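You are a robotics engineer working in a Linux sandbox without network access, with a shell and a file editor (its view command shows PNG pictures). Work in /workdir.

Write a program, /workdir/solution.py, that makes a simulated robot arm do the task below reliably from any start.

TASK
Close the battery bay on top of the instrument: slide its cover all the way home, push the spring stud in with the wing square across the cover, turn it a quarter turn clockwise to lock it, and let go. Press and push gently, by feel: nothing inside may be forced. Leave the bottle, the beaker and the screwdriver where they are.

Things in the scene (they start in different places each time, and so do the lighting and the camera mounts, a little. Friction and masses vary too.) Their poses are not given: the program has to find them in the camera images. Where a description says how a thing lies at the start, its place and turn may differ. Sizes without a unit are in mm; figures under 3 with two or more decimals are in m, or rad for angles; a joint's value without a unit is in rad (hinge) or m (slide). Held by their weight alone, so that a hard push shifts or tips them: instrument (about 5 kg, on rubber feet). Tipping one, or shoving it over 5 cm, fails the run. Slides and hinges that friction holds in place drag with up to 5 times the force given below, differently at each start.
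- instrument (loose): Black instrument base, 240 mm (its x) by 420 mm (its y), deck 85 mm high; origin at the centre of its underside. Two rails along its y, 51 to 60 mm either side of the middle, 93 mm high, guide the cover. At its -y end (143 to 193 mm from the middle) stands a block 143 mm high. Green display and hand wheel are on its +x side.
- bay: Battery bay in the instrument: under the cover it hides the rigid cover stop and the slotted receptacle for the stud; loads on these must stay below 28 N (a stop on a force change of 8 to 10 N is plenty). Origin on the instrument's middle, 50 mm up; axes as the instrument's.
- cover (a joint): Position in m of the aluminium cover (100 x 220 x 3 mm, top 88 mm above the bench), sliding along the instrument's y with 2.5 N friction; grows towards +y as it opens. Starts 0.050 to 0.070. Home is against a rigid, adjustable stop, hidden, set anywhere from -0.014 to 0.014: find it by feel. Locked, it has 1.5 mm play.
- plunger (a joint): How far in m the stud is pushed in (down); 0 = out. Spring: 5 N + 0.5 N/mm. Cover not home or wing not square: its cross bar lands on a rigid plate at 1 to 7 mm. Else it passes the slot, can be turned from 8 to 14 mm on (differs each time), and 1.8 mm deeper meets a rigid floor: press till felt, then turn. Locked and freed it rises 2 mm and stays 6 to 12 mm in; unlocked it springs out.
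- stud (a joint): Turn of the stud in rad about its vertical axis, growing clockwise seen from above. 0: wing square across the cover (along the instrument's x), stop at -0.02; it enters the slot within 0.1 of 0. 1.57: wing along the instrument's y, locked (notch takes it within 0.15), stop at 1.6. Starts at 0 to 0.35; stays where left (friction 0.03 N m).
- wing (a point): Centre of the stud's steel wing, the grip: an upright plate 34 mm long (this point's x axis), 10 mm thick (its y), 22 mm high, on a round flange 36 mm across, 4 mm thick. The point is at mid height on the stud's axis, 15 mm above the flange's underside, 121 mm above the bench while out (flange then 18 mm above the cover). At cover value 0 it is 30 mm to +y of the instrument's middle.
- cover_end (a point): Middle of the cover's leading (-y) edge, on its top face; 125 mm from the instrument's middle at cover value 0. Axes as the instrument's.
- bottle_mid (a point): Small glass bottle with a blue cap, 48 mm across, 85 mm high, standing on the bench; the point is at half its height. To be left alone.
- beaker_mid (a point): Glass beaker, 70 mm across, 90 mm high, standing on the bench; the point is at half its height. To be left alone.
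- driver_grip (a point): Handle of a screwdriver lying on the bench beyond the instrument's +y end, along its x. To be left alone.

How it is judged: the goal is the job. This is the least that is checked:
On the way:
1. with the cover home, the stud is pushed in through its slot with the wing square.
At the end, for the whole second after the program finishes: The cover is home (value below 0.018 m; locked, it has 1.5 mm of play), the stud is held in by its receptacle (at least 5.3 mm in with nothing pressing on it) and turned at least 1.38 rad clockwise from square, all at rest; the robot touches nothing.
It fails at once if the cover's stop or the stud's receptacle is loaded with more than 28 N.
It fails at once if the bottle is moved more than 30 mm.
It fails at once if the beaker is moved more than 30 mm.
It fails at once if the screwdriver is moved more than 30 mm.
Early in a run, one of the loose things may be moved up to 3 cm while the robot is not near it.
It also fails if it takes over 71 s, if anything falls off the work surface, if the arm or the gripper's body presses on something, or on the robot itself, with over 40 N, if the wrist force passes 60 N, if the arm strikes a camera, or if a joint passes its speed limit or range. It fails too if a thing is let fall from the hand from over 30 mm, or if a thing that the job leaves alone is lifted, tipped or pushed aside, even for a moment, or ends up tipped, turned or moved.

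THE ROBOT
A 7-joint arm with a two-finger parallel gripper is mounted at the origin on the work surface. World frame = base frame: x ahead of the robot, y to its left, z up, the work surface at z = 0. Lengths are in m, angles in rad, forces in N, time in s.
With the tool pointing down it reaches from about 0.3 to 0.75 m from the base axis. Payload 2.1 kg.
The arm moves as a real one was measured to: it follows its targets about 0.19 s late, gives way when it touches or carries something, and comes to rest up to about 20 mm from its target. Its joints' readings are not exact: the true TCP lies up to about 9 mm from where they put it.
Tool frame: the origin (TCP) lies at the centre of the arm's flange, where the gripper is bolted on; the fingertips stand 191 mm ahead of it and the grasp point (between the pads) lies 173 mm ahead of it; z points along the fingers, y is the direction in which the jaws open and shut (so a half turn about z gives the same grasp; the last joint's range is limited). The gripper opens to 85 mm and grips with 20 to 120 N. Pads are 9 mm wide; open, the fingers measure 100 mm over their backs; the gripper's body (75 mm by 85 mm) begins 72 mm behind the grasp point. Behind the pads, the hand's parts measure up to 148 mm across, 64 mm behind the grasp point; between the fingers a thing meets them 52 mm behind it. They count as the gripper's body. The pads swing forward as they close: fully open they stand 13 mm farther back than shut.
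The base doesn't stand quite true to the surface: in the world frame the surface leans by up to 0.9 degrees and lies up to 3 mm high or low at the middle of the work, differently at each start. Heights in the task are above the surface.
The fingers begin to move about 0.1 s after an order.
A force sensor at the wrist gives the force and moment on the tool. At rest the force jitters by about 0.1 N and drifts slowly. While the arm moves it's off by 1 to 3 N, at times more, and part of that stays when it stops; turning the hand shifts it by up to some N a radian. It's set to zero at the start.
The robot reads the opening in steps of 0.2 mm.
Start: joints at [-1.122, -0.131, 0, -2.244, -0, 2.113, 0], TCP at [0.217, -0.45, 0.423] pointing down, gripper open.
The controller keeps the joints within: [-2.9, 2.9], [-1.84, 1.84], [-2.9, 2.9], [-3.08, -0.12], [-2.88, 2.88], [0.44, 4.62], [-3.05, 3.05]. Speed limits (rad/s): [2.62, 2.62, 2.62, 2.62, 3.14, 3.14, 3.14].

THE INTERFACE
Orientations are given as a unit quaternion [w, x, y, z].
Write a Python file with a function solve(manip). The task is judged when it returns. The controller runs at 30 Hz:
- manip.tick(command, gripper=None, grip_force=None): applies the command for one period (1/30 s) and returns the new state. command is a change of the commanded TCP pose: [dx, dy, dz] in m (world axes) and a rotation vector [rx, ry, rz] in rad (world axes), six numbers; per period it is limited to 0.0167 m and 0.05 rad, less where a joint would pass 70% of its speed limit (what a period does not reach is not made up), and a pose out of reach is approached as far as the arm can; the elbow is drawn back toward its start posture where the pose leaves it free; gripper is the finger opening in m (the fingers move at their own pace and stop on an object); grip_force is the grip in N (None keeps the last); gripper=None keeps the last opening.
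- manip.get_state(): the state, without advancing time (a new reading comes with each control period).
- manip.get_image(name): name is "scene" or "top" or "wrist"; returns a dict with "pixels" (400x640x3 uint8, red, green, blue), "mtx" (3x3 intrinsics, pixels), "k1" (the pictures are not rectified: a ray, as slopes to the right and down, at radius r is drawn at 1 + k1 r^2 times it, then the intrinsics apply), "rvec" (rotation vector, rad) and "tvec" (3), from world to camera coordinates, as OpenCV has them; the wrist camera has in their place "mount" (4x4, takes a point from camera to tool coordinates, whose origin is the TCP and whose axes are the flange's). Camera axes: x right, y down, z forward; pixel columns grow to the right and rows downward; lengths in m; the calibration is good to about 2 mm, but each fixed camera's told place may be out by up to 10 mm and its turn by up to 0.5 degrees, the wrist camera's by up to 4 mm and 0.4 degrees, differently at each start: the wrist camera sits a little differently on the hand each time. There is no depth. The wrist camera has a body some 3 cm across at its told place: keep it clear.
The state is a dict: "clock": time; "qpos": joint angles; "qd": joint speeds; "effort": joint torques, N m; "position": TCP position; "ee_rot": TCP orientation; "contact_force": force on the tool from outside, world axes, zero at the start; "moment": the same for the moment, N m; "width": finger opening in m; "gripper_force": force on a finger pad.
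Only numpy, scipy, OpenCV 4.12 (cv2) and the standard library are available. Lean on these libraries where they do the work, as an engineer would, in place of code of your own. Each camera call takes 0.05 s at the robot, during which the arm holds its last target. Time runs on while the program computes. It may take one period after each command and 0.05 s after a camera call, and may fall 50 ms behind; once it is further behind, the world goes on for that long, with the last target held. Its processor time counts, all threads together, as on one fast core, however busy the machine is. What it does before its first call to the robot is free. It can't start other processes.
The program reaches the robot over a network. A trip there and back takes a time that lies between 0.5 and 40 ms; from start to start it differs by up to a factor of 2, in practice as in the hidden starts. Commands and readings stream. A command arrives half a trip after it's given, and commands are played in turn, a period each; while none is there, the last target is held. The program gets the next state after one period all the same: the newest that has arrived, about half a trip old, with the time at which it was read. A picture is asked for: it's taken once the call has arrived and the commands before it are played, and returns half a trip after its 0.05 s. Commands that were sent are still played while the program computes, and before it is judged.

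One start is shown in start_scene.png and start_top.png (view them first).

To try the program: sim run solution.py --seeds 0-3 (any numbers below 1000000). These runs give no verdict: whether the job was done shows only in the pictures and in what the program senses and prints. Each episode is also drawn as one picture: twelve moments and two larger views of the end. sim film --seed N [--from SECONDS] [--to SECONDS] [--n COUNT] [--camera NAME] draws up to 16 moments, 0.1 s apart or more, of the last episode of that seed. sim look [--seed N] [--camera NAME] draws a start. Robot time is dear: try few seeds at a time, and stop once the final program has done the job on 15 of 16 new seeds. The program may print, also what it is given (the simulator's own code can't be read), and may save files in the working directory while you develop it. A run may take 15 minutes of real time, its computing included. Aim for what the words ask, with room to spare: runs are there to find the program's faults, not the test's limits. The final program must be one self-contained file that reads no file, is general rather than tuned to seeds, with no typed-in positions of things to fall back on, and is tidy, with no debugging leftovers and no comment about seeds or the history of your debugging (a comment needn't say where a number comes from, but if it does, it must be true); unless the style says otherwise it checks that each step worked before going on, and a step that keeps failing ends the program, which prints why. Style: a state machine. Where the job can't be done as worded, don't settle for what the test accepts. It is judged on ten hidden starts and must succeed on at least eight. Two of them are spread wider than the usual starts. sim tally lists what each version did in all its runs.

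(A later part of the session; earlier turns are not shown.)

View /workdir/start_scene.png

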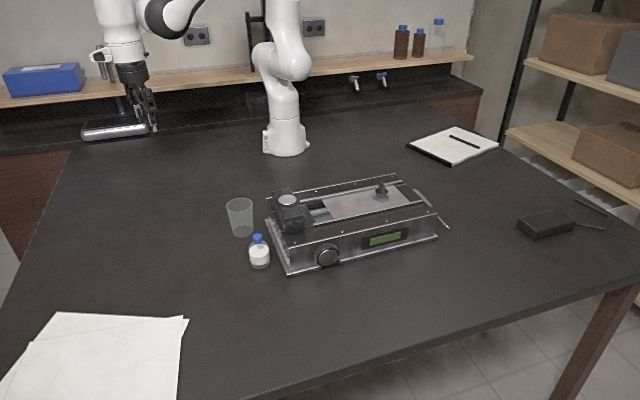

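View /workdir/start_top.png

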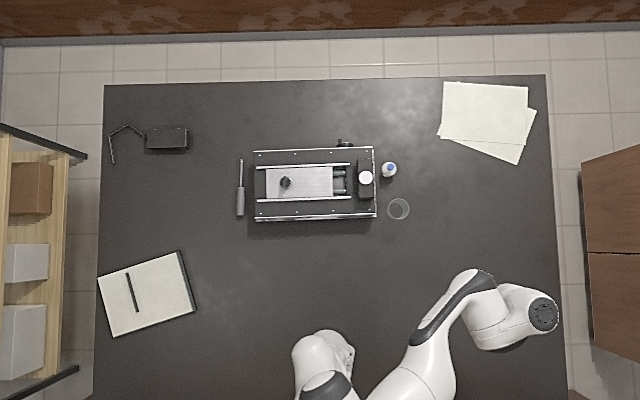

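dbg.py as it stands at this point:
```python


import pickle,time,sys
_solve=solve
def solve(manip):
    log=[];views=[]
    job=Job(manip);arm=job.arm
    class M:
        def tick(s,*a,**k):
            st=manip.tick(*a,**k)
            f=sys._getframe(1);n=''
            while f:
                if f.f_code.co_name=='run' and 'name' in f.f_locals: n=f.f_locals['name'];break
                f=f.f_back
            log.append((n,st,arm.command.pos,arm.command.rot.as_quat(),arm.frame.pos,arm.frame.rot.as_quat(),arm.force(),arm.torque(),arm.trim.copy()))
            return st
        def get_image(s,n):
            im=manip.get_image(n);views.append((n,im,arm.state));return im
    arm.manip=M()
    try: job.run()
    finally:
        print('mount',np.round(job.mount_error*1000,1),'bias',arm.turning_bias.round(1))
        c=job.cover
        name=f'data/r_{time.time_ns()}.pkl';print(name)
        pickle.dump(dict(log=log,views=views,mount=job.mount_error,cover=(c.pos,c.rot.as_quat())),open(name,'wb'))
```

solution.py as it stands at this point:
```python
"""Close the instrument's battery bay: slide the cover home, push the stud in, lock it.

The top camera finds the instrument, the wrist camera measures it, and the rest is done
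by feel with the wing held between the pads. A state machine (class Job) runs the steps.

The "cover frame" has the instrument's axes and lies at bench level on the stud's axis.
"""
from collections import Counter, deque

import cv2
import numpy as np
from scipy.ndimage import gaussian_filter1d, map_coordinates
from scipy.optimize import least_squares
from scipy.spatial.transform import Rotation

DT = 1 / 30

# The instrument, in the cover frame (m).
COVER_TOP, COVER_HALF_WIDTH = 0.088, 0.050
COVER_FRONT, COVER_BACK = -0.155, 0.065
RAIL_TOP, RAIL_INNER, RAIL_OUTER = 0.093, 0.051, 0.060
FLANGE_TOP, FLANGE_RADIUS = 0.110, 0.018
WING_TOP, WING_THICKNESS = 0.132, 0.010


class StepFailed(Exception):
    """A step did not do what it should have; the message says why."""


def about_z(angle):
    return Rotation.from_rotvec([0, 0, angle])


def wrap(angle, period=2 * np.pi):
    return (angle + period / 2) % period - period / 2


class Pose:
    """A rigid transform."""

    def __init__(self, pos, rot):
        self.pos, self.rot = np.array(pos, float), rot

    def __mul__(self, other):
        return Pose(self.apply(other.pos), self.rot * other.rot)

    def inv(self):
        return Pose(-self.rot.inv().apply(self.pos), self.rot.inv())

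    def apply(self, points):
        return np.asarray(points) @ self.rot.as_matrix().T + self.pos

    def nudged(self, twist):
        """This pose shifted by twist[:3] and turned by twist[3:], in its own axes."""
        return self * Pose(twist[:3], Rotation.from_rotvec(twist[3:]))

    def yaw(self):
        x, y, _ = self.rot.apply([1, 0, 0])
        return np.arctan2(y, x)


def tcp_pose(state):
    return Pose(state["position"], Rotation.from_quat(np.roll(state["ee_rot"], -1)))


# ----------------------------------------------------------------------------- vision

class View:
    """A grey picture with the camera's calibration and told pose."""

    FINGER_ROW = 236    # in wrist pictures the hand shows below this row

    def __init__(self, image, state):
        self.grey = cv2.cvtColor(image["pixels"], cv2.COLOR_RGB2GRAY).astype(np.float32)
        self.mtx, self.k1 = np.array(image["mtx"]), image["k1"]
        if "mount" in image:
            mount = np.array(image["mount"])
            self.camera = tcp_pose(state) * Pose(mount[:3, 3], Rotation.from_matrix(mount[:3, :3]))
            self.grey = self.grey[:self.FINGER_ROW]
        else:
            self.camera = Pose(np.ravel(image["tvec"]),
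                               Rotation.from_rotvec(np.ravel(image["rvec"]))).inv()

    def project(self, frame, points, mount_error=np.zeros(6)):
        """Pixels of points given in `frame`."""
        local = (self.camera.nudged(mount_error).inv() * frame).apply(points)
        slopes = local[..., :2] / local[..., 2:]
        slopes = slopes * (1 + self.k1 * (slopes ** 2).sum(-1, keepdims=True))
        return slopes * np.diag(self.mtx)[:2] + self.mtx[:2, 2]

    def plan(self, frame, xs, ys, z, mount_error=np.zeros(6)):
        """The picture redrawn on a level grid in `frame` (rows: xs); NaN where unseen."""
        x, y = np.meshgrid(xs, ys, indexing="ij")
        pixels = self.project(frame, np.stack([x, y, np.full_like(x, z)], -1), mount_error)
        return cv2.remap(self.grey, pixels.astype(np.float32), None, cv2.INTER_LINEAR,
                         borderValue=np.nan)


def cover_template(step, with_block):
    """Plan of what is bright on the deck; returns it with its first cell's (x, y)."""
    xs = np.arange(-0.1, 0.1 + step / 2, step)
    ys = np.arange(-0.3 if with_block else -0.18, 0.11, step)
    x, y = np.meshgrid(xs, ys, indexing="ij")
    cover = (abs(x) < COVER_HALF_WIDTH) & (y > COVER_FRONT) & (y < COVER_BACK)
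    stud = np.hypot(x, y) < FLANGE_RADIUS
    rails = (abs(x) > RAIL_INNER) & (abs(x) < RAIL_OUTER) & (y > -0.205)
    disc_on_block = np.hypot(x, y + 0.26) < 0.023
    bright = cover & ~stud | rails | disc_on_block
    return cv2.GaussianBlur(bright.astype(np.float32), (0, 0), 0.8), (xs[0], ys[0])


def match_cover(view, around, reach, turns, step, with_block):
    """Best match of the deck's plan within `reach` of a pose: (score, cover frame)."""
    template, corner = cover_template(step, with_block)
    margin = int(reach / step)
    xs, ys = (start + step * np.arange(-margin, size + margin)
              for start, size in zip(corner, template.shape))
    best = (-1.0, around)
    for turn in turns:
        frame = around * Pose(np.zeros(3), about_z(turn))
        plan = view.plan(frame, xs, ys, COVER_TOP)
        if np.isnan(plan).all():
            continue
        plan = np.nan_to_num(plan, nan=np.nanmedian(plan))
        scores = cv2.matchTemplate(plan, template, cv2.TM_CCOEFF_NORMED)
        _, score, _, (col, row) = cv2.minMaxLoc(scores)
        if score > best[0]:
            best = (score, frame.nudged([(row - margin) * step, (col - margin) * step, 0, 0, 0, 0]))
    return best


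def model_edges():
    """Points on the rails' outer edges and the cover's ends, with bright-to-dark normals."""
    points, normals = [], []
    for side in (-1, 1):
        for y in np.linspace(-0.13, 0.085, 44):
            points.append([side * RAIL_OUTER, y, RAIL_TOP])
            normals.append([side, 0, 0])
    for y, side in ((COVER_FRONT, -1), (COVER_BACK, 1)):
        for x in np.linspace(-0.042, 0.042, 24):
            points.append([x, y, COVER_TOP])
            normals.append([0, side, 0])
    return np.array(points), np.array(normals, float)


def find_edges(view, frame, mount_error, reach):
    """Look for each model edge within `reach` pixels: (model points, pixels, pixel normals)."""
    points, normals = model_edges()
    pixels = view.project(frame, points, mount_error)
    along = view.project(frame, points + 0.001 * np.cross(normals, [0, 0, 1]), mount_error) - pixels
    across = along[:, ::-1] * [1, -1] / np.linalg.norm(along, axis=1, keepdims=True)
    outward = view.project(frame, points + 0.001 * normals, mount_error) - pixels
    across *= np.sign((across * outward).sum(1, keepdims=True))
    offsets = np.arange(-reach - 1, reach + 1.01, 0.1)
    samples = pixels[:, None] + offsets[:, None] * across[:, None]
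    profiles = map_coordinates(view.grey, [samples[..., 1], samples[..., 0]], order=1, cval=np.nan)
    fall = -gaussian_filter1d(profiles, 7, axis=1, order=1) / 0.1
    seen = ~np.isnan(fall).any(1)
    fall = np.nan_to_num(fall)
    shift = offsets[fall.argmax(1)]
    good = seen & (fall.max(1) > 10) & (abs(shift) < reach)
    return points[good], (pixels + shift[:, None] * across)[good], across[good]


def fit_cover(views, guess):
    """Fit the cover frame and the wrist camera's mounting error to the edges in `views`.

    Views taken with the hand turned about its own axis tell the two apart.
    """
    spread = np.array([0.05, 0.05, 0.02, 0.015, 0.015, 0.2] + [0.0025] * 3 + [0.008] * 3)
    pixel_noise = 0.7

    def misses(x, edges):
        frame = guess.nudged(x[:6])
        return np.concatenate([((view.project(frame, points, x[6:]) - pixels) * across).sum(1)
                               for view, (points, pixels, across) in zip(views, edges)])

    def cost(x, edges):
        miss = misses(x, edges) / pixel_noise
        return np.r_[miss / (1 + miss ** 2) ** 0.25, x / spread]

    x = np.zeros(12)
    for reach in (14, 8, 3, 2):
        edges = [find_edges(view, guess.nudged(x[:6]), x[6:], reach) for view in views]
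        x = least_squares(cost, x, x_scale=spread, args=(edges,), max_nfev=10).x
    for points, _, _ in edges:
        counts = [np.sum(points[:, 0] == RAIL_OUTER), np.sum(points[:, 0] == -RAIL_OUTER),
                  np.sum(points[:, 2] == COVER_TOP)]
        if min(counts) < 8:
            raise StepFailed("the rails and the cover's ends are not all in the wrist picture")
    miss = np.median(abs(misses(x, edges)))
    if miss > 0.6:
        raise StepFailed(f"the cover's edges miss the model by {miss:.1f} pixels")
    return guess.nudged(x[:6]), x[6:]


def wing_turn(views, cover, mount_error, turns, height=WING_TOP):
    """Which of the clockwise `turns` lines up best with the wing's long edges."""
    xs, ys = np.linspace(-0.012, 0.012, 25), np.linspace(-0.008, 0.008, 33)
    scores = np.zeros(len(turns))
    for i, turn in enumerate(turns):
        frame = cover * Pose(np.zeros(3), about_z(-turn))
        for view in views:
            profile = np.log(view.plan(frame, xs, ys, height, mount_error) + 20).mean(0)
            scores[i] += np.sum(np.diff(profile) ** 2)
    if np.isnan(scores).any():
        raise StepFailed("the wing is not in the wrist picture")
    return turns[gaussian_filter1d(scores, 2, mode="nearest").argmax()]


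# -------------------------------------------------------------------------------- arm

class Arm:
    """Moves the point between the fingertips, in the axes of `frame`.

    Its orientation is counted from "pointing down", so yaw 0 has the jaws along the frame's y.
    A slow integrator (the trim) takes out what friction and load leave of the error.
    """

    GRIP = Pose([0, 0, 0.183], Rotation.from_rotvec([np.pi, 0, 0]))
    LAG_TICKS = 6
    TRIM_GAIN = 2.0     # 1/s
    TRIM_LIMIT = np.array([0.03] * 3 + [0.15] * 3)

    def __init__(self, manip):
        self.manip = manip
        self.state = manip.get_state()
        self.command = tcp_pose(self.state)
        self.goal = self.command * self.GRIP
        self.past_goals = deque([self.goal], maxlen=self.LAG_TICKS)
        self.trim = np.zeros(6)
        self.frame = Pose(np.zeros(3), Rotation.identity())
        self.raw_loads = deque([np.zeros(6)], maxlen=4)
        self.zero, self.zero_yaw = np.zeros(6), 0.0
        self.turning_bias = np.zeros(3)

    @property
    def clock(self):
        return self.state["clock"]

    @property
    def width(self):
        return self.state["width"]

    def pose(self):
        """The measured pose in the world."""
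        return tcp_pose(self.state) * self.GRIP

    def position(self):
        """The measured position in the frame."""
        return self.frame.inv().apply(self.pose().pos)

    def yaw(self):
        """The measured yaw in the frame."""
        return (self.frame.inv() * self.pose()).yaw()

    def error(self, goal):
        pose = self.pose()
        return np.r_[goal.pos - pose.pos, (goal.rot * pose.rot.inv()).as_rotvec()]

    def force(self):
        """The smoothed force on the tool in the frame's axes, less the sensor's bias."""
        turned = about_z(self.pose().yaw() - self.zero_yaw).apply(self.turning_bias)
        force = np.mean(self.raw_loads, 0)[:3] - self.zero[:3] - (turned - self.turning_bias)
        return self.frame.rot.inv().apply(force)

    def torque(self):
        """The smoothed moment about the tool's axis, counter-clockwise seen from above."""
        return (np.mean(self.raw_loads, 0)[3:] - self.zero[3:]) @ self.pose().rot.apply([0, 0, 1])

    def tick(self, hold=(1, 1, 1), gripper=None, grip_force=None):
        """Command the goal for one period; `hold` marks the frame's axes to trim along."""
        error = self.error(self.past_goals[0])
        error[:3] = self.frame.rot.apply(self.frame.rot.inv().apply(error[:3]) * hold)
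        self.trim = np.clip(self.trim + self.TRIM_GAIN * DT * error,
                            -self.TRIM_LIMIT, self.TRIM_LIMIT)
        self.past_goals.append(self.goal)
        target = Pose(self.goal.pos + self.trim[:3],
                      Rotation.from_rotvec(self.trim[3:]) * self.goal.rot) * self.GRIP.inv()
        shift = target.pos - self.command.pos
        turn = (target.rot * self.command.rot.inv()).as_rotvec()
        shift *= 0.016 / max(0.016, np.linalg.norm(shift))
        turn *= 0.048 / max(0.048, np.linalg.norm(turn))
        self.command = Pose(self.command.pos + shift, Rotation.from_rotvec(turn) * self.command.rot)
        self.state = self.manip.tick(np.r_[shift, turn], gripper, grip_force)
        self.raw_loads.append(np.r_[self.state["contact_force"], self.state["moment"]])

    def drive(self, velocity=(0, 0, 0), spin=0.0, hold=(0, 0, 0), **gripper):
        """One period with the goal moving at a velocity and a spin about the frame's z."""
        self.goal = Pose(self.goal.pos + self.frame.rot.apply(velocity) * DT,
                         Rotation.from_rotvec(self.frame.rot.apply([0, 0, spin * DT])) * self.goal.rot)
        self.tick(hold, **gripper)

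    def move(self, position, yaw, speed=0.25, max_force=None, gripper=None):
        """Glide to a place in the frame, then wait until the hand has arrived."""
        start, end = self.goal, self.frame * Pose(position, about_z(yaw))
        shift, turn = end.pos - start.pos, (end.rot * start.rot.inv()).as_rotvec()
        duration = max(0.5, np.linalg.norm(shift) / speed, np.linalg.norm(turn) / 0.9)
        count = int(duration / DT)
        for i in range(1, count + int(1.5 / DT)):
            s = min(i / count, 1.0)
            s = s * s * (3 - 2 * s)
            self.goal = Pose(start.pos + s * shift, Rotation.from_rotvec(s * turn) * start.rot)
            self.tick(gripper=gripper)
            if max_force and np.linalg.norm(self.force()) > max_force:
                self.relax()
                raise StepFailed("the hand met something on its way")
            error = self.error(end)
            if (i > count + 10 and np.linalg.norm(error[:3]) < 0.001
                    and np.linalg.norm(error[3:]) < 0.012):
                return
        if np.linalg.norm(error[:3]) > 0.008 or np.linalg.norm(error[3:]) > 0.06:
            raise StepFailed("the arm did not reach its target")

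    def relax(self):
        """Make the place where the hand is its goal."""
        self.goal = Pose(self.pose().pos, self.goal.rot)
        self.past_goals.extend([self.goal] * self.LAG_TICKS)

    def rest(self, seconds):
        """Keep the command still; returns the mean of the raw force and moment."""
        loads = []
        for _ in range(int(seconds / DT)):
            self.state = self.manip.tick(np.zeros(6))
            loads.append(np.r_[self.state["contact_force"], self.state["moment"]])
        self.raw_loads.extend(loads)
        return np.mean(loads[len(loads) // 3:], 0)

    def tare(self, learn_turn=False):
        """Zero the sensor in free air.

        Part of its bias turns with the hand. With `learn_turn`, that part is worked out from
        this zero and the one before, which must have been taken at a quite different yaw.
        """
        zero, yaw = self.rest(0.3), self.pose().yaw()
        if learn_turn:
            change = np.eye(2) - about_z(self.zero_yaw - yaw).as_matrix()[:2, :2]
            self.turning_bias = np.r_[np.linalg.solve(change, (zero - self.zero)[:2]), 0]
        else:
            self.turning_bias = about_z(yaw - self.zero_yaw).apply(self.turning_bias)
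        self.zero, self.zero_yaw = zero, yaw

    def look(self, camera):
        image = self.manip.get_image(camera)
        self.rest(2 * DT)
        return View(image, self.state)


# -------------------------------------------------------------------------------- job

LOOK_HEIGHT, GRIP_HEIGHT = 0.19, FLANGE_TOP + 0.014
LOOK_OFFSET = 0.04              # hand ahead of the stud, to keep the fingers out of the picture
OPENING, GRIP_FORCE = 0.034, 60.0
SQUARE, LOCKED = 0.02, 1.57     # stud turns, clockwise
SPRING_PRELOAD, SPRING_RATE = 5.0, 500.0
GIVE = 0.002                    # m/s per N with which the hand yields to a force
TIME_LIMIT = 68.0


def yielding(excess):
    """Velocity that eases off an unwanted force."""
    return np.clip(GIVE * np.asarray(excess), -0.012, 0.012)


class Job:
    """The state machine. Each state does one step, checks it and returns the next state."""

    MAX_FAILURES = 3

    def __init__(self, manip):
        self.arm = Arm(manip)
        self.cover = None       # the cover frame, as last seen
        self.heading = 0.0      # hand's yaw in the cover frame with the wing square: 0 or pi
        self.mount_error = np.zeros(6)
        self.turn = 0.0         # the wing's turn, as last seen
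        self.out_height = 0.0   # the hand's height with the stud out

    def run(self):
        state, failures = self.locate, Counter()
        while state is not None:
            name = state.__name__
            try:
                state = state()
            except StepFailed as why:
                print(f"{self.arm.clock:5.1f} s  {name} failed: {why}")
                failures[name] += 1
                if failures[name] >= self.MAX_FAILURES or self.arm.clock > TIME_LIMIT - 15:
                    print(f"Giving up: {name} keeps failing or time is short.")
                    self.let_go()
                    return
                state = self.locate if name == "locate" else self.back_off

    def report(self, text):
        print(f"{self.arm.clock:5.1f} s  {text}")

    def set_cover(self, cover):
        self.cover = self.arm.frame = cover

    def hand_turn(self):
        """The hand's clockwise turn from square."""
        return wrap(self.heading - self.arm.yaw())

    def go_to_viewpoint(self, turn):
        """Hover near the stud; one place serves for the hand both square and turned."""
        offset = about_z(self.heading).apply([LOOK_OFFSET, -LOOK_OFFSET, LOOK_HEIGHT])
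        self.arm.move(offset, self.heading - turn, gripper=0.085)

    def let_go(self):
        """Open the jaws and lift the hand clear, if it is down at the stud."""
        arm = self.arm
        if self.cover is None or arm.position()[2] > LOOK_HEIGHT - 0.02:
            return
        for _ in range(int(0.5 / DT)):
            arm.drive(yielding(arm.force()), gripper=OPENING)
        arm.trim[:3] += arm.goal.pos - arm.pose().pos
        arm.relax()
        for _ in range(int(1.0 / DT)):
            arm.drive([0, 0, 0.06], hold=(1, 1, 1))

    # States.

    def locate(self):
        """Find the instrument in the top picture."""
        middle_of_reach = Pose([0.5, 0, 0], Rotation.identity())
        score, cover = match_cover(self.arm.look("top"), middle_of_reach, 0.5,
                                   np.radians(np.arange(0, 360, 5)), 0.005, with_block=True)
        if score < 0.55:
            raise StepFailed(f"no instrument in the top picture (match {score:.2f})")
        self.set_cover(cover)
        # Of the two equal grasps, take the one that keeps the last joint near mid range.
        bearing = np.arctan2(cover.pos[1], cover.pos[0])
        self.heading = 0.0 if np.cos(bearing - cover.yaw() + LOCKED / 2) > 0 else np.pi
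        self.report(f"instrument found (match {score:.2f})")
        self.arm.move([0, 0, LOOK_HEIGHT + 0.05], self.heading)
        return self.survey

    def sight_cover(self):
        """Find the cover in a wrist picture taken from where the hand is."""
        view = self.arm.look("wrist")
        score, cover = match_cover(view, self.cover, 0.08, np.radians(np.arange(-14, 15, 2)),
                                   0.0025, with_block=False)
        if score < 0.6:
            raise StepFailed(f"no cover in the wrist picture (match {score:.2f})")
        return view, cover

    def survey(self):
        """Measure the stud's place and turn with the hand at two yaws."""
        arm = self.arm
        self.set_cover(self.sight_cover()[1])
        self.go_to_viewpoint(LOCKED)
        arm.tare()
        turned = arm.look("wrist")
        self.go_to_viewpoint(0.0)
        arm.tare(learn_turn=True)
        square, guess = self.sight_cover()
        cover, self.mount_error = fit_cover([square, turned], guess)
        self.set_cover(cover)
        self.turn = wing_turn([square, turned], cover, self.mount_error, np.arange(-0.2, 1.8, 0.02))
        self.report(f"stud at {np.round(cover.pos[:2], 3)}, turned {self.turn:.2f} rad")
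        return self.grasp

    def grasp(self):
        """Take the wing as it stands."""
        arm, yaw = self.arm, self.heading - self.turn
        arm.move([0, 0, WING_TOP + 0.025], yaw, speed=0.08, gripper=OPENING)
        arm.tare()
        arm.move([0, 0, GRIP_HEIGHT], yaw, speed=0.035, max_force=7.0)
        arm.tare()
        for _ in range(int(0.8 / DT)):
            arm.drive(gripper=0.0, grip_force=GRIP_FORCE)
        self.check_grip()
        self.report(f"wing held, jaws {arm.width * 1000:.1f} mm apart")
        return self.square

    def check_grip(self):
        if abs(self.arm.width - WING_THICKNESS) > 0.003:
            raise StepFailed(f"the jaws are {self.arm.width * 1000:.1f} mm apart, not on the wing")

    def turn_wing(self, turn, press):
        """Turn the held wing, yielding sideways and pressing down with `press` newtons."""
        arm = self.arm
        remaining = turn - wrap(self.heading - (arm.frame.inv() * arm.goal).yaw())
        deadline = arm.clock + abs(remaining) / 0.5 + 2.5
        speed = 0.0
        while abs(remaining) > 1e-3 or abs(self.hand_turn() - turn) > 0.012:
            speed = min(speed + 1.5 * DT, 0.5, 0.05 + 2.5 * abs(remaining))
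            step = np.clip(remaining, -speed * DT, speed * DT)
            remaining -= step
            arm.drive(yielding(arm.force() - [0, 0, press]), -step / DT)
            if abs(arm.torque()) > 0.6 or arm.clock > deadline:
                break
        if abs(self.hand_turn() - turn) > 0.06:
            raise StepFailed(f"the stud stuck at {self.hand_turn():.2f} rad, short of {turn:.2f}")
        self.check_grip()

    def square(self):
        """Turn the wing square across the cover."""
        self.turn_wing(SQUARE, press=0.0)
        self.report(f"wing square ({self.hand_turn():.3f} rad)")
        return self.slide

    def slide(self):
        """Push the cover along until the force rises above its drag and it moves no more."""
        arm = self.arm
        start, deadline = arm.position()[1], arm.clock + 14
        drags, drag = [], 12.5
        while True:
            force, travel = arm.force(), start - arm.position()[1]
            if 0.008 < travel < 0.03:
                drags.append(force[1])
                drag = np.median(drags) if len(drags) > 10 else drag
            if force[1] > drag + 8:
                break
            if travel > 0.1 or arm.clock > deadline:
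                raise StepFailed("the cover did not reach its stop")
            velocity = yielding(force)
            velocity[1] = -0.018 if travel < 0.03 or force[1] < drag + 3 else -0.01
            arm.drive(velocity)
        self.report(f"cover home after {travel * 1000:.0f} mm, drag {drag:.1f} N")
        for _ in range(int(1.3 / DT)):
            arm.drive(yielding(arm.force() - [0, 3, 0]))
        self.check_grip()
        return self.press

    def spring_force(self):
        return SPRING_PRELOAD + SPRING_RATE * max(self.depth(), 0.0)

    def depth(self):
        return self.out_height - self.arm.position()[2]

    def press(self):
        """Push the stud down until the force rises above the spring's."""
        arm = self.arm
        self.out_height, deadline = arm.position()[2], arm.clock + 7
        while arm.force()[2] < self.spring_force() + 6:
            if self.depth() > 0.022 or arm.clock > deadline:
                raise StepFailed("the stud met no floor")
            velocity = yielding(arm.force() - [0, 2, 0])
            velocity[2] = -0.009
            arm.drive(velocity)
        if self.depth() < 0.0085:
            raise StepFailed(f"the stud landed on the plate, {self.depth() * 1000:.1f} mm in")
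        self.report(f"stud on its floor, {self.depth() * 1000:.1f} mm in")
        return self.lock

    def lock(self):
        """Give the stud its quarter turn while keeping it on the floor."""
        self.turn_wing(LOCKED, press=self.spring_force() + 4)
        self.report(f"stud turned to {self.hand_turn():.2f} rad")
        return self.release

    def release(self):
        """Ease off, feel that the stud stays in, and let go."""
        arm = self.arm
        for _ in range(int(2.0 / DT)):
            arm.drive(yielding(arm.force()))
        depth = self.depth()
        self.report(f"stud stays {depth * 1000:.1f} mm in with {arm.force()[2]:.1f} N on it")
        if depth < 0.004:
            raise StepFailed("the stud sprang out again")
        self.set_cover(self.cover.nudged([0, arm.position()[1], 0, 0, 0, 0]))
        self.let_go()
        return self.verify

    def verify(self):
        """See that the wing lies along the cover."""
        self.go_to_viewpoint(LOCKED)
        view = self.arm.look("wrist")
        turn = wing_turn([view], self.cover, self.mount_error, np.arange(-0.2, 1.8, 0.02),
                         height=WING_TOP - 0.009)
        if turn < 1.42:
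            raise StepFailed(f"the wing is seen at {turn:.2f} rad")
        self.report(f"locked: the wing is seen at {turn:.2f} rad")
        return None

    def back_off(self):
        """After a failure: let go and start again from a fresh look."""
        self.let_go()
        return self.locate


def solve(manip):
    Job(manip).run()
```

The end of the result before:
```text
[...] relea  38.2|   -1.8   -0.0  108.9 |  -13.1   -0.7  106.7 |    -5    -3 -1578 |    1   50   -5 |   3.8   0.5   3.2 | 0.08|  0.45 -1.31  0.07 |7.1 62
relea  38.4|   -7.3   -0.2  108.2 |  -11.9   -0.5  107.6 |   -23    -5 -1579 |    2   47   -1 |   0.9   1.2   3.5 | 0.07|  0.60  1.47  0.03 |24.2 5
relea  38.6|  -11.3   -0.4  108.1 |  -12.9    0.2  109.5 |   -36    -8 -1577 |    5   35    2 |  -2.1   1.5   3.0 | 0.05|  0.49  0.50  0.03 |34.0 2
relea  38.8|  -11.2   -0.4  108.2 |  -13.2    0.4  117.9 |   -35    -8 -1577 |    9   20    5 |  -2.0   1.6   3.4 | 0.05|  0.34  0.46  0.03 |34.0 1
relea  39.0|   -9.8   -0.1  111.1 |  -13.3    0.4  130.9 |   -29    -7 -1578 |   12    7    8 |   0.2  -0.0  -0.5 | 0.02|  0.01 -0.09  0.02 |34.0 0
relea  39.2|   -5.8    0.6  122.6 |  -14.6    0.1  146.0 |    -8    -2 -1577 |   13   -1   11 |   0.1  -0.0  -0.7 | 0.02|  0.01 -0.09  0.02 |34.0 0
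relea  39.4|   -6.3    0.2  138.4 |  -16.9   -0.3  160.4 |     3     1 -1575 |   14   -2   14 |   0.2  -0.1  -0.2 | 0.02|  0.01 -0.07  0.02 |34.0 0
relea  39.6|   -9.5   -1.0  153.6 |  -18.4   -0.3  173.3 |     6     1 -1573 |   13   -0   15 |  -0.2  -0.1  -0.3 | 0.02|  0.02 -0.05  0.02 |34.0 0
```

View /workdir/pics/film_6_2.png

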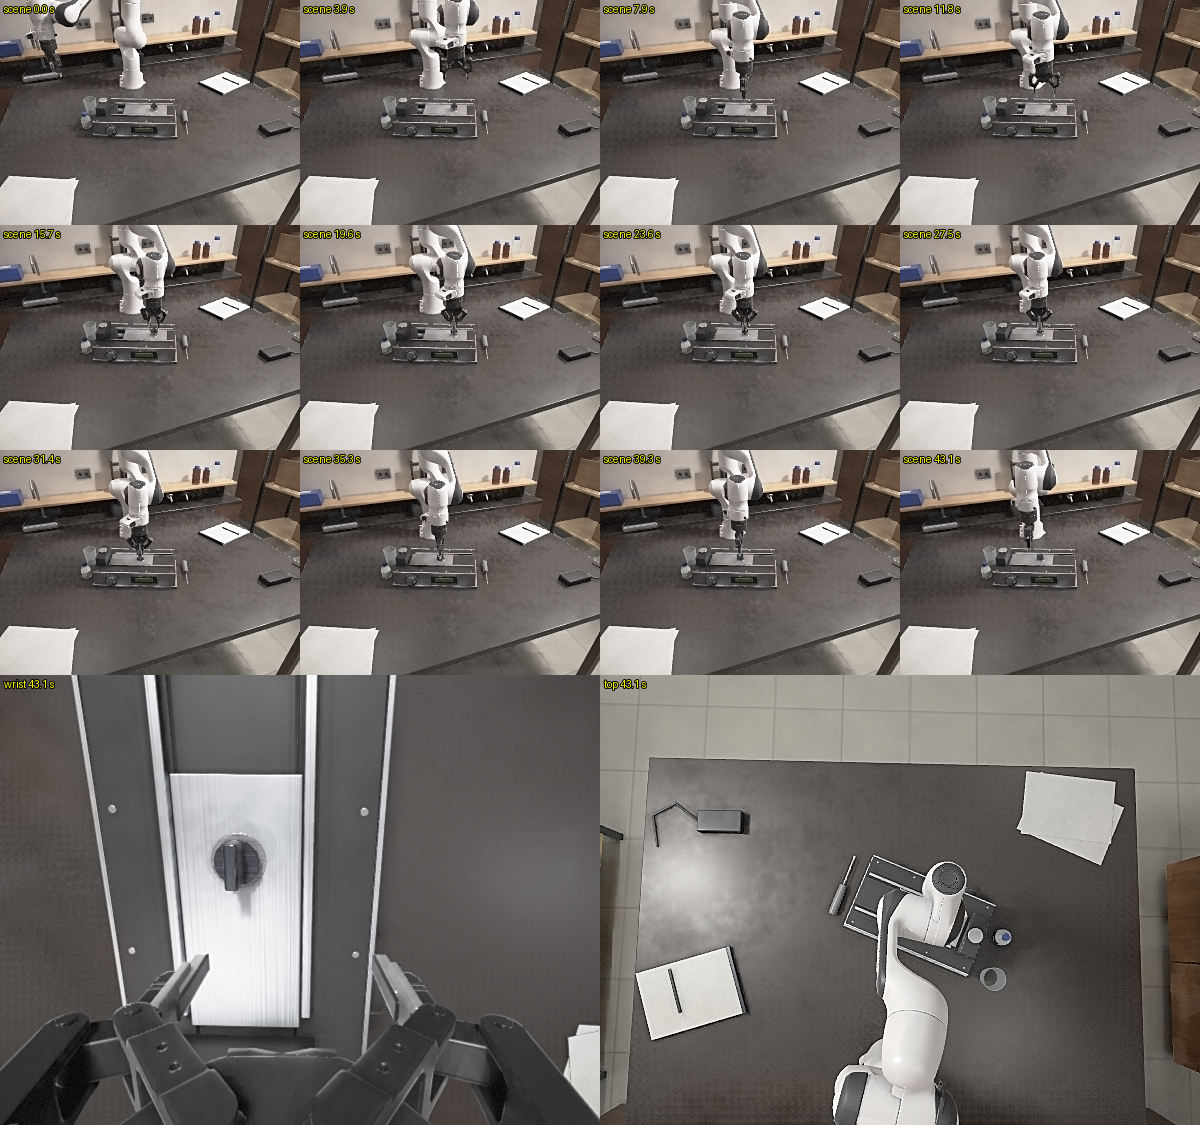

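```bash
cd /workdir; cat > part2.py <<'E'


# -------------------------------------------------------------------------------- arm

class Arm:
    """Moves the point between the fingertips, in the axes of `frame`.

    Its orientation is counted from "pointing down", so yaw 0 has the jaws along the frame's y.
    A slow integrator (the trim) takes out the error that the joints' friction leaves.
    """

    GRIP = Pose([0, 0, 0.183], Rotation.from_rotvec([np.pi, 0, 0]))
    LAG_TICKS = 8
    TRIM_GAIN = 2.0     # 1/s
    TRIM_LIMIT = np.array([0.03] * 3 + [0.1] * 3)
    # Axes to trim. Where the hand is held by contact, trimming would only build up force.
    FREE, LANDING, HOLDING = (1, 1, 1, 1, 1, 1), (1, 1, 0, 1, 1, 1), (0, 0, 0, 0, 0, 1)

    def __init__(self, manip):
        self.manip = manip
        self.state = manip.get_state()
        self.command = tcp_pose(self.state)
        self.home = self.goal = self.command * self.GRIP
        self.past_goals = deque([self.goal], maxlen=self.LAG_TICKS)
        self.trim = np.zeros(6)
        self.frame = Pose(np.zeros(3), Rotation.identity())
        self.loads = deque([np.zeros(6)], maxlen=4)
        self.zero, self.zero_yaw = np.zeros(6), 0.0
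        self.turning_bias = np.zeros(3)

    @property
    def clock(self):
        return self.state["clock"]

    @property
    def width(self):
        return self.state["width"]

    def pose(self):
        """The measured pose in the world."""
        return tcp_pose(self.state) * self.GRIP

    def position(self):
        """The measured position in the frame."""
        return self.frame.inv().apply(self.pose().pos)

    def error(self, goal):
        pose = self.pose()
        return np.r_[goal.pos - pose.pos, (goal.rot * pose.rot.inv()).as_rotvec()]

    def force(self):
        """The smoothed force on the tool in the frame's axes, less the sensor's bias."""
        turned = about_z(self.pose().yaw() - self.zero_yaw).apply(self.turning_bias)
        force = np.mean(self.loads, 0)[:3] - self.zero[:3] - (turned - self.turning_bias)
        return self.frame.rot.inv().apply(force)

    def torque(self):
        """The smoothed moment about the tool's axis."""
        return (np.mean(self.loads, 0)[3:] - self.zero[3:]) @ self.pose().rot.apply([0, 0, 1])

    def send(self, change, gripper=None, grip_force=None):
        self.state = self.manip.tick(change, gripper, grip_force)
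        self.loads.append(np.r_[self.state["contact_force"], self.state["moment"]])

    def tick(self, trimmed, **gripper):
        """Command the goal for one period."""
        self.trim = np.clip(self.trim + self.TRIM_GAIN * DT * self.error(self.past_goals[0]) * trimmed,
                            -self.TRIM_LIMIT, self.TRIM_LIMIT)
        self.past_goals.append(self.goal)
        target = Pose(self.goal.pos + self.trim[:3],
                      Rotation.from_rotvec(self.trim[3:]) * self.goal.rot) * self.GRIP.inv()
        shift = target.pos - self.command.pos
        turn = (target.rot * self.command.rot.inv()).as_rotvec()
        shift *= 0.016 / max(0.016, np.linalg.norm(shift))
        turn *= 0.048 / max(0.048, np.linalg.norm(turn))
        self.command = Pose(self.command.pos + shift, Rotation.from_rotvec(turn) * self.command.rot)
        self.send(np.r_[shift, turn], **gripper)

    def drive(self, velocity, spin=0.0, trimmed=HOLDING, **gripper):
        """One period with the goal moving at a velocity and a spin about the frame's z."""
        turn = Rotation.from_rotvec(self.frame.rot.apply([0, 0, spin * DT]))
        self.goal = Pose(self.goal.pos + self.frame.rot.apply(velocity) * DT, turn * self.goal.rot)
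        self.tick(trimmed, **gripper)

    def move(self, end, speed=0.3, tolerance=0.006, **gripper):
        """Glide to a pose in the world, then wait until the hand has arrived."""
        start = self.goal
        shift, turn = end.pos - start.pos, (end.rot * start.rot.inv()).as_rotvec()
        # Turn the way round that keeps the last joint within its range.
        bearings = [np.arctan2(pose.pos[1], pose.pos[0]) for pose in (start, end)]
        yaws = [b + wrap(pose.yaw() - b) for b, pose in zip(bearings, (start, end))]
        spin = yaws[1] - yaws[0]
        tilt = (end.rot * (about_z(spin) * start.rot).inv()).as_rotvec()
        count = int(max(0.5, np.linalg.norm(shift) / speed, abs(spin) / 0.95) / DT)
        for i in range(1, count + int(1.5 / DT)):
            s = min(i / count, 1.0)
            s = s * s * (3 - 2 * s)
            self.goal = Pose(start.pos + s * shift,
                             Rotation.from_rotvec(s * tilt) * about_z(s * spin) * start.rot)
            self.tick(self.FREE, **gripper)
            off, askew = np.linalg.norm(self.error(end).reshape(2, 3), axis=1)
            if i > count + self.LAG_TICKS and off < tolerance and askew < 0.03:
                return
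        if off > 3 * tolerance or askew > 0.08:
            raise StepFailed(f"the arm stays {off * 1000:.0f} mm and {askew:.2f} rad off its target")

    def adopt_position(self):
        """Make the place where the hand is its goal, leaving the command as it is."""
        self.trim[:3] += self.goal.pos - self.pose().pos
        self.goal = Pose(self.pose().pos, self.goal.rot)
        self.past_goals.extend([self.goal] * self.LAG_TICKS)

    def rest(self, ticks):
        for _ in range(ticks):
            self.send(np.zeros(6))

    def tare(self, learn_turn=False):
        """Zero the sensor in free air.

        Part of its bias turns with the hand. With `learn_turn`, that part is worked out from
        this zero and the one before, which must have been taken at a quite different yaw.
        """
        self.rest(8)
        zero, yaw = np.mean(self.loads, 0), self.pose().yaw()
        if learn_turn:
            change = np.eye(2) - about_z(self.zero_yaw - yaw).as_matrix()[:2, :2]
            self.turning_bias = np.r_[np.linalg.solve(change, (zero - self.zero)[:2]), 0]
        else:
            self.turning_bias = about_z(yaw - self.zero_yaw).apply(self.turning_bias)
        self.zero, self.zero_yaw = zero, yaw

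    def look(self, camera):
        image = self.manip.get_image(camera)
        self.rest(1)
        return View(image, self.state)


# -------------------------------------------------------------------------------- job

LOOK_HEIGHT = 0.19
LOOK_OFFSET = 0.04              # hand ahead of the stud, to keep the fingers out of the picture
WIDE, AJAR, GRIP_FORCE = 0.085, 0.024, 60.0
TIPS_AHEAD = 0.008              # fingertips beyond the point that Arm moves
SQUARE, LOCKED = 0.02, 1.57     # stud turns, clockwise
WING_TURNS = np.arange(-0.2, 1.8, 0.02)
SPRING_PRELOAD, SPRING_RATE = 5.0, 500.0
MAX_DRAG = 12.5
STOP_FORCE, FLOOR_FORCE = 7.0, 5.0      # rise that tells the cover's stop, the stud's floor
HOME_PUSH = 2.0                 # keeps the cover against its stop
SLOT_DEPTH = 0.0085             # deeper than the plate, short of the floor
HELD_DEPTH = 0.0053


def yielding(excess):
    """Velocity that eases off an unwanted force."""
    return np.clip(0.002 * np.asarray(excess), -0.025, 0.025)


class Job:
    """The state machine. Each state does one step, checks it and returns the next state."""

    MAX_FAILURES = 3
    LAST_RETRY_TIME = 60.0
    AFTER_FAILURE = {"locate": "withdraw", "survey": "withdraw", "withdraw": "withdraw",
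                     "grasp": "back_off", "square": "back_off", "slide": "back_off",
                     "press": "unlatch", "lock": "unlatch", "release": "unlatch",
                     "unlatch": "back_off", "back_off": "withdraw", "verify": "verify"}

    def __init__(self, manip):
        self.arm = Arm(manip)
        self.heading = 0.0      # hand's yaw in the cover frame with the wing square: 0 or pi
        self.turn = 0.0         # the wing's turn, as last seen
        self.drag = MAX_DRAG    # the cover's friction, as last felt
        self.out_height = 0.0   # the hand's height with the stud out

    def run(self):
        name, failures = "locate", Counter()
        while name != "done":
            try:
                name = getattr(self, name)()
            except StepFailed as why:
                self.report(f"{name} failed: {why}")
                failures[name] += 1
                if failures[name] >= self.MAX_FAILURES or self.arm.clock > self.LAST_RETRY_TIME:
                    self.report(f"giving up: no tries or time left for {name}")
                    self.let_go()
                    return
                name = self.AFTER_FAILURE[name]

    # States.

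    def locate(self):
        """Find the instrument in the top picture and go there."""
        arm = self.arm
        middle_of_reach = Pose([0.5, 0, 0], Rotation.identity())
        score, cover = match_cover(arm.look("top"), middle_of_reach, 0.5,
                                   np.radians(np.arange(0, 360, 5)), 0.005, with_block=True)
        if score < 0.5:
            raise StepFailed(f"no instrument in the top picture (match {score:.2f})")
        self.report(f"instrument found (match {score:.2f})")
        arm.frame = cover
        # Of the two equal grasps, take the one that keeps the last joint near mid range.
        bearing = np.arctan2(cover.pos[1], cover.pos[0])
        self.heading = 0.0 if np.cos(bearing - cover.yaw() + LOCKED / 2) > 0 else np.pi
        arm.move(self.hand_pose([0, 0, LOOK_HEIGHT + 0.05], 0.0), tolerance=0.01)
        return "survey"

    def survey(self):
        """Measure the stud's place and turn with the hand at two yaws."""
        arm = self.arm
        _, arm.frame = self.sight_cover()
        self.go_to_viewpoint(LOCKED)
        arm.tare()
        turned = arm.look("wrist")
        self.go_to_viewpoint(0.0)
        arm.tare(learn_turn=True)
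        square, guess = self.sight_cover()
        arm.frame, mount_error = fit_cover([square, turned], guess)
        self.turn = wing_turn([square, turned], arm.frame, mount_error, WING_TURNS)
        self.report(f"stud at {np.round(arm.frame.pos[:2], 3)}, turned {self.turn:.2f} rad")
        return "grasp"

    def grasp(self):
        """Feel for the flange with the fingertips astride the wing, then take the wing."""
        arm = self.arm
        arm.move(self.hand_pose([0, 0, WING_TOP + TIPS_AHEAD + 0.012], self.turn),
                 speed=0.08, tolerance=0.002, gripper=AJAR)
        arm.tare()
        deadline = arm.clock + 6
        while arm.force()[2] < 2.5:
            above_flange = arm.position()[2] - TIPS_AHEAD - FLANGE_TOP
            if above_flange < -0.017 or arm.clock > deadline:
                raise StepFailed("the fingertips met no flange")
            arm.drive([0, 0, -0.025 if above_flange > 0.014 else -0.012], trimmed=arm.LANDING)
        if arm.position()[2] - TIPS_AHEAD > WING_TOP - 0.01:
            raise StepFailed("a fingertip landed on the wing")
        for _ in range(int(0.5 / DT)):
            arm.drive([0, 0, 0.014])
        for _ in range(int(0.6 / DT)):
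            arm.drive(yielding(arm.force()), gripper=0.0, grip_force=GRIP_FORCE)
        self.check_grip()
        self.report("wing held")
        return "square"

    def square(self):
        """Turn the wing square across the cover."""
        self.turn_wing(SQUARE, [0, 0, 0])
        self.report(f"wing square ({self.hand_turn():.3f} rad)")
        return "slide"

    def slide(self):
        """Push the cover along until the force rises well above its drag."""
        arm = self.arm
        start, deadline, drags = arm.position()[1], arm.clock + 12, []
        while True:
            force, travel = arm.force(), start - arm.position()[1]
            if 0.008 < travel < 0.028:
                drags.append(force[1])
                if len(drags) > 10:
                    self.drag = min(np.median(drags), MAX_DRAG + 1)
            if force[1] > self.drag + STOP_FORCE:
                break
            if travel > 0.1 or arm.clock > deadline:
                raise StepFailed("the cover did not reach its stop")
            velocity = yielding(force)
            velocity[1] = -0.02 if force[1] < self.drag + 2.5 else -0.008
            arm.drive(velocity)
        self.report(f"cover home after {travel * 1000:.0f} mm, drag {self.drag:.1f} N")
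        self.ease([0, HOME_PUSH, 0], within=3.0)
        self.check_grip()
        return "press"

    def press(self):
        """Push the stud down until the force rises above the spring's."""
        arm = self.arm
        self.out_height, deadline = arm.position()[2], arm.clock + 7
        while arm.force()[2] < self.spring_force() + FLOOR_FORCE:
            if self.depth() > 0.022 or arm.clock > deadline:
                raise StepFailed("the stud met no floor")
            velocity = yielding(arm.force() - [0, HOME_PUSH, 0])
            velocity[2] = -0.012 if arm.force()[2] < self.spring_force() + 2 else -0.007
            arm.drive(velocity)
        if self.depth() < SLOT_DEPTH:
            raise StepFailed(f"the stud landed on the plate, {self.depth() * 1000:.1f} mm in")
        self.report(f"stud on its floor, {self.depth() * 1000:.1f} mm in")
        return "lock"

    def lock(self):
        """Give the stud its quarter turn while keeping it on the floor."""
        self.turn_wing(LOCKED, [0, 0, self.spring_force() + 4])
        self.report(f"stud turned to {self.hand_turn():.2f} rad")
        return "release"

    def release(self):
        """Ease off, feel that the stud stays in, and let go."""
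        self.ease([0, 0, 0], within=1.5)
        if self.depth() < HELD_DEPTH:
            raise StepFailed("the stud sprang out again")
        self.report(f"stud stays {self.depth() * 1000:.1f} mm in")
        self.let_go()
        return "verify"

    def verify(self):
        """See that the wing lies along the cover."""
        self.go_to_viewpoint(LOCKED)
        view = self.arm.look("wrist")
        cover, mount_error = fit_cover([view], self.arm.frame)
        turn = wing_turn([view], cover, mount_error, WING_TURNS, height=WING_TOP - 0.009)
        if turn < LOCKED - 0.15:
            raise StepFailed(f"the wing is seen at {turn:.2f} rad")
        self.report(f"locked: the wing is seen at {turn:.2f} rad")
        return "done"

    # Recovery states.

    def unlatch(self):
        """With the wing still held, turn it back and let the stud rise."""
        press = self.spring_force() + 4 if self.depth() > HELD_DEPTH else 0
        self.turn_wing(SQUARE, [0, 0, press])
        self.ease([0, 0, 0], within=1.5)
        if self.depth() > 0.003:
            raise StepFailed("the stud does not come out")
        return "slide"

    def back_off(self):
        """Let go and hover for a fresh look."""
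        self.let_go()
        self.arm.move(self.hand_pose([0, 0, LOOK_HEIGHT + 0.05], 0.0), tolerance=0.01, gripper=WIDE)
        return "survey"

    def withdraw(self):
        """Get out of the top camera's way."""
        self.arm.move(self.arm.home, tolerance=0.01, gripper=WIDE)
        return "locate"

    # Helpers.

    def report(self, text):
        print(f"{self.arm.clock:5.1f} s  {text}")

    def hand_pose(self, position, turn):
        """World pose for a place in the cover frame and a clockwise turn from square."""
        return self.arm.frame * Pose(position, about_z(self.heading - turn))

    def hand_turn(self, pose=None):
        """The clockwise turn from square of a hand pose, by default the measured one."""
        return wrap(self.heading - (self.arm.frame.inv() * (pose or self.arm.pose())).yaw())

    def depth(self):
        return self.out_height - self.arm.position()[2]

    def spring_force(self):
        return SPRING_PRELOAD + SPRING_RATE * max(self.depth(), 0.0)

    def go_to_viewpoint(self, turn):
        """Hover near the stud; one place serves for the hand both square and turned."""
        place = about_z(self.heading).apply([LOOK_OFFSET, -LOOK_OFFSET, LOOK_HEIGHT])
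        self.arm.move(self.hand_pose(place, turn), speed=0.15, gripper=WIDE)

    def sight_cover(self):
        """Take a wrist picture and find the cover in it: (view, cover frame)."""
        view = self.arm.look("wrist")
        score, cover = match_cover(view, self.arm.frame, 0.07, np.radians(np.arange(-14, 15, 2)),
                                   0.0025, with_block=False)
        if score < 0.6:
            raise StepFailed(f"no cover in the wrist picture (match {score:.2f})")
        return view, cover

    def check_grip(self):
        """The pads give a little, so the jaws read less than the wing is thick."""
        if not 0.5 * WING_THICKNESS < self.arm.width < 1.15 * WING_THICKNESS:
            raise StepFailed(f"the jaws are {self.arm.width * 1000:.1f} mm apart, not on the wing")

    def ease(self, force, within):
        """Yield until the force on the hand is near `force`."""
        arm = self.arm
        deadline = arm.clock + 4
        while np.linalg.norm(arm.force() - force) > within:
            if arm.clock > deadline:
                raise StepFailed("the force on the hand does not ease")
            arm.drive(yielding(arm.force() - force))

    def turn_wing(self, turn, force):
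        """Turn the held wing about its own axis, yielding so as to keep `force` on the hand."""
        arm = self.arm
        remaining = turn - self.hand_turn(arm.goal)
        speed, deadline = 0.0, arm.clock + abs(remaining) / 0.6 + 2.5
        while abs(remaining) > 1e-3 or abs(self.hand_turn() - turn) > 0.015:
            if abs(arm.torque()) > 0.6 or arm.clock > deadline:
                break
            speed = min(speed + 1.5 * DT, 0.6, 0.08 + 2.5 * abs(remaining))
            step = np.clip(remaining, -speed * DT, speed * DT)
            remaining -= step
            arm.drive(yielding(arm.force() - force), -step / DT)
        if abs(self.hand_turn() - turn) > 0.06:
            raise StepFailed(f"the stud stuck at {self.hand_turn():.2f} rad on the way to {turn:.2f}")
        self.check_grip()

    def let_go(self):
        """Open the jaws and lift the hand clear, if it is down at the stud."""
        arm = self.arm
        if arm.position()[2] > LOOK_HEIGHT - 0.02:
            return
        for _ in range(int(3.0 / DT)):
            if np.linalg.norm(arm.force()) < 2.0:
                break
            arm.drive(yielding(arm.force()))
        arm.frame = arm.frame.nudged([0, arm.position()[1], 0, 0, 0, 0])
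        for _ in range(int(0.4 / DT)):
            arm.drive([0, 0, 0], gripper=AJAR + 0.006)
        arm.adopt_position()
        for _ in range(int(0.8 / DT)):
            arm.drive([0, 0, 0.07], trimmed=arm.FREE)


def solve(manip):
    Job(manip).run()
E
sed -i 's/shift, turn = end.pos - start.pos, (end.rot \* start.rot.inv()).as_rotvec()/shift = end.pos - start.pos/' part2.py
python3 - <<'E'
s=open('dbg.py').read()
s=s.replace("print('mount',np.round(job.mount_error*1000,1),'bias',arm.turning_bias.round(1))","").replace("c=job.cover","c=arm.frame").replace("mount=job.mount_error,","")
s=s.replace("        name=f'data","""        for ph in ('grasp','square','slide','press','lock','release'):
            L=[l for l in log if l[0]==ph]
            if L:
                F=np.array([l[6] for l in L]);T=np.array([l[7] for l in L])
                p=(Pose(L[-1][4],Rotation.from_quat(L[-1][5])).inv()*tcp_pose(L[-1][1])*Arm.GRIP)
                print(f'  {ph:8}','Fmin',F.min(0).round(1),'Fmax',F.max(0).round(1),'T',abs(T).max().round(2),'end',(p.pos*1e3).round(1),'w',round(L[-1][1]['width']*1e3,1))
        name=f'data""")
open('dbg.py','w').write(s)
E
cat part1.py part2.py > solution.py; cat solution.py dbg.py > test.py; sim run test.py --seeds 0-1
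```

```text
seed 0: ran (36.9 s, 0.51 s of it while the program computed)
  peaks (forces smoothed over 0.04 s; joint_speed as a share of its limit): {'wrist_N': 18.93, 'joint_speed': 0.44}
  printed:
      0.1 s  instrument found (match 0.84)
      7.2 s  stud at [ 0.611 -0.117], turned 0.32 rad
     12.5 s  wing held
     13.8 s  wing square (0.035 rad)
     20.0 s  cover home after 66 mm, drag 10.7 N
     26.1 s  stud on its floor, 12.0 mm in
     29.5 s  stud turned to 1.56 rad
     33.5 s  stud stays 7.4 mm in
     35.5 s  locked: the wing is seen at 1.56 rad
      grasp    Fmin [-1.2 -1.1 -0.5] Fmax [0.6 0.6 3.2] T 0.03 end [  0.6   1.8 121. ] w 7.1
      square   Fmin [-1.2 -1.   0.2] Fmax [0.2 0.4 1.2] T 0.14 end [  0.5   1.9 121. ] w 7.1
      slide    Fmin [-0.8  0.2 -1.6] Fmax [ 3.2 18.1  1.4] T 0.17 end [ -1.1 -62.5 119.6] w 7.1
      press    Fmin [-2.5  0.4  1. ] Fmax [ 0.4  4.7 15.9] T 0.13 end [ -1.2 -62.  107.7] w 7.1
      lock     Fmin [-3.6 -1.9 14.7] Fmax [ 0.1  1.1 18.8] T 0.18 end [ -2.4 -62.2 107.8] w 7.1
      release  Fmin [-0.8 -0.9 -2. ] Fmax [ 3.   1.4 15.1] T 0.18 end [  0.5   2.3 149. ] w 30.0
    data/r_1799215620081005552.pkl
seed 1: ran (36.18 s, 0.84 s of it while the program computed)
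  peaks (forces smoothed over 0.04 s; joint_speed as a share of its limit): {'wrist_N': 19.0, 'joint_speed': 0.45}
  printed:
      0.1 s  instrument found (match 0.85)
      8.1 s  stud at [0.471 0.226], turned 0.16 rad
     13.9 s  wing held
     15.1 s  wing square (0.033 rad)
     20.1 s  cover home after 49 mm, drag 10.3 N
     25.8 s  stud on its floor, 13.8 mm in
     29.2 s  stud turned to 1.56 rad
     32.7 s  stud stays 9.4 mm in
     34.8 s  locked: the wing is seen at 1.56 rad
      grasp    Fmin [-1.6 -1.  -1.2] Fmax [0.5 1.9 3.8] T 0.03 end [  1.1   2.6 121.9] w 7.1
      square   Fmin [-1.3 -0.6  0.6] Fmax [-0.9  0.8  1.2] T 0.04 end [  1.1   2.7 121.9] w 7.1
      slide    Fmin [-1.2 -0.6 -1.1] Fmax [ 0.7 17.8  0.6] T 0.08 end [ -0.5 -45.4 120.5] w 7.1
      press    Fmin [-2.8  2.4 -0.3] Fmax [ 0.8  4.9 16.6] T 0.06 end [ -0.7 -44.5 106.7] w 7.1
      lock     Fmin [-3.3 -0.4 14.8] Fmax [ 1.   2.4 18.6] T 0.06 end [ -1.3 -43.8 106.7] w 7.1
      release  Fmin [-0.8 -0.5 -1.8] Fmax [ 3.8  0.9 15. ] T 0.1 end [  3.2  -0.6 148.2] w 30.0
    data/r_1799215617161549650.pkl
seed 0 drawn, picture: /workdir/pics/film_8_0.png
seed 1 drawn, picture: /workdir/pics/film_8_1.png
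2 run
```

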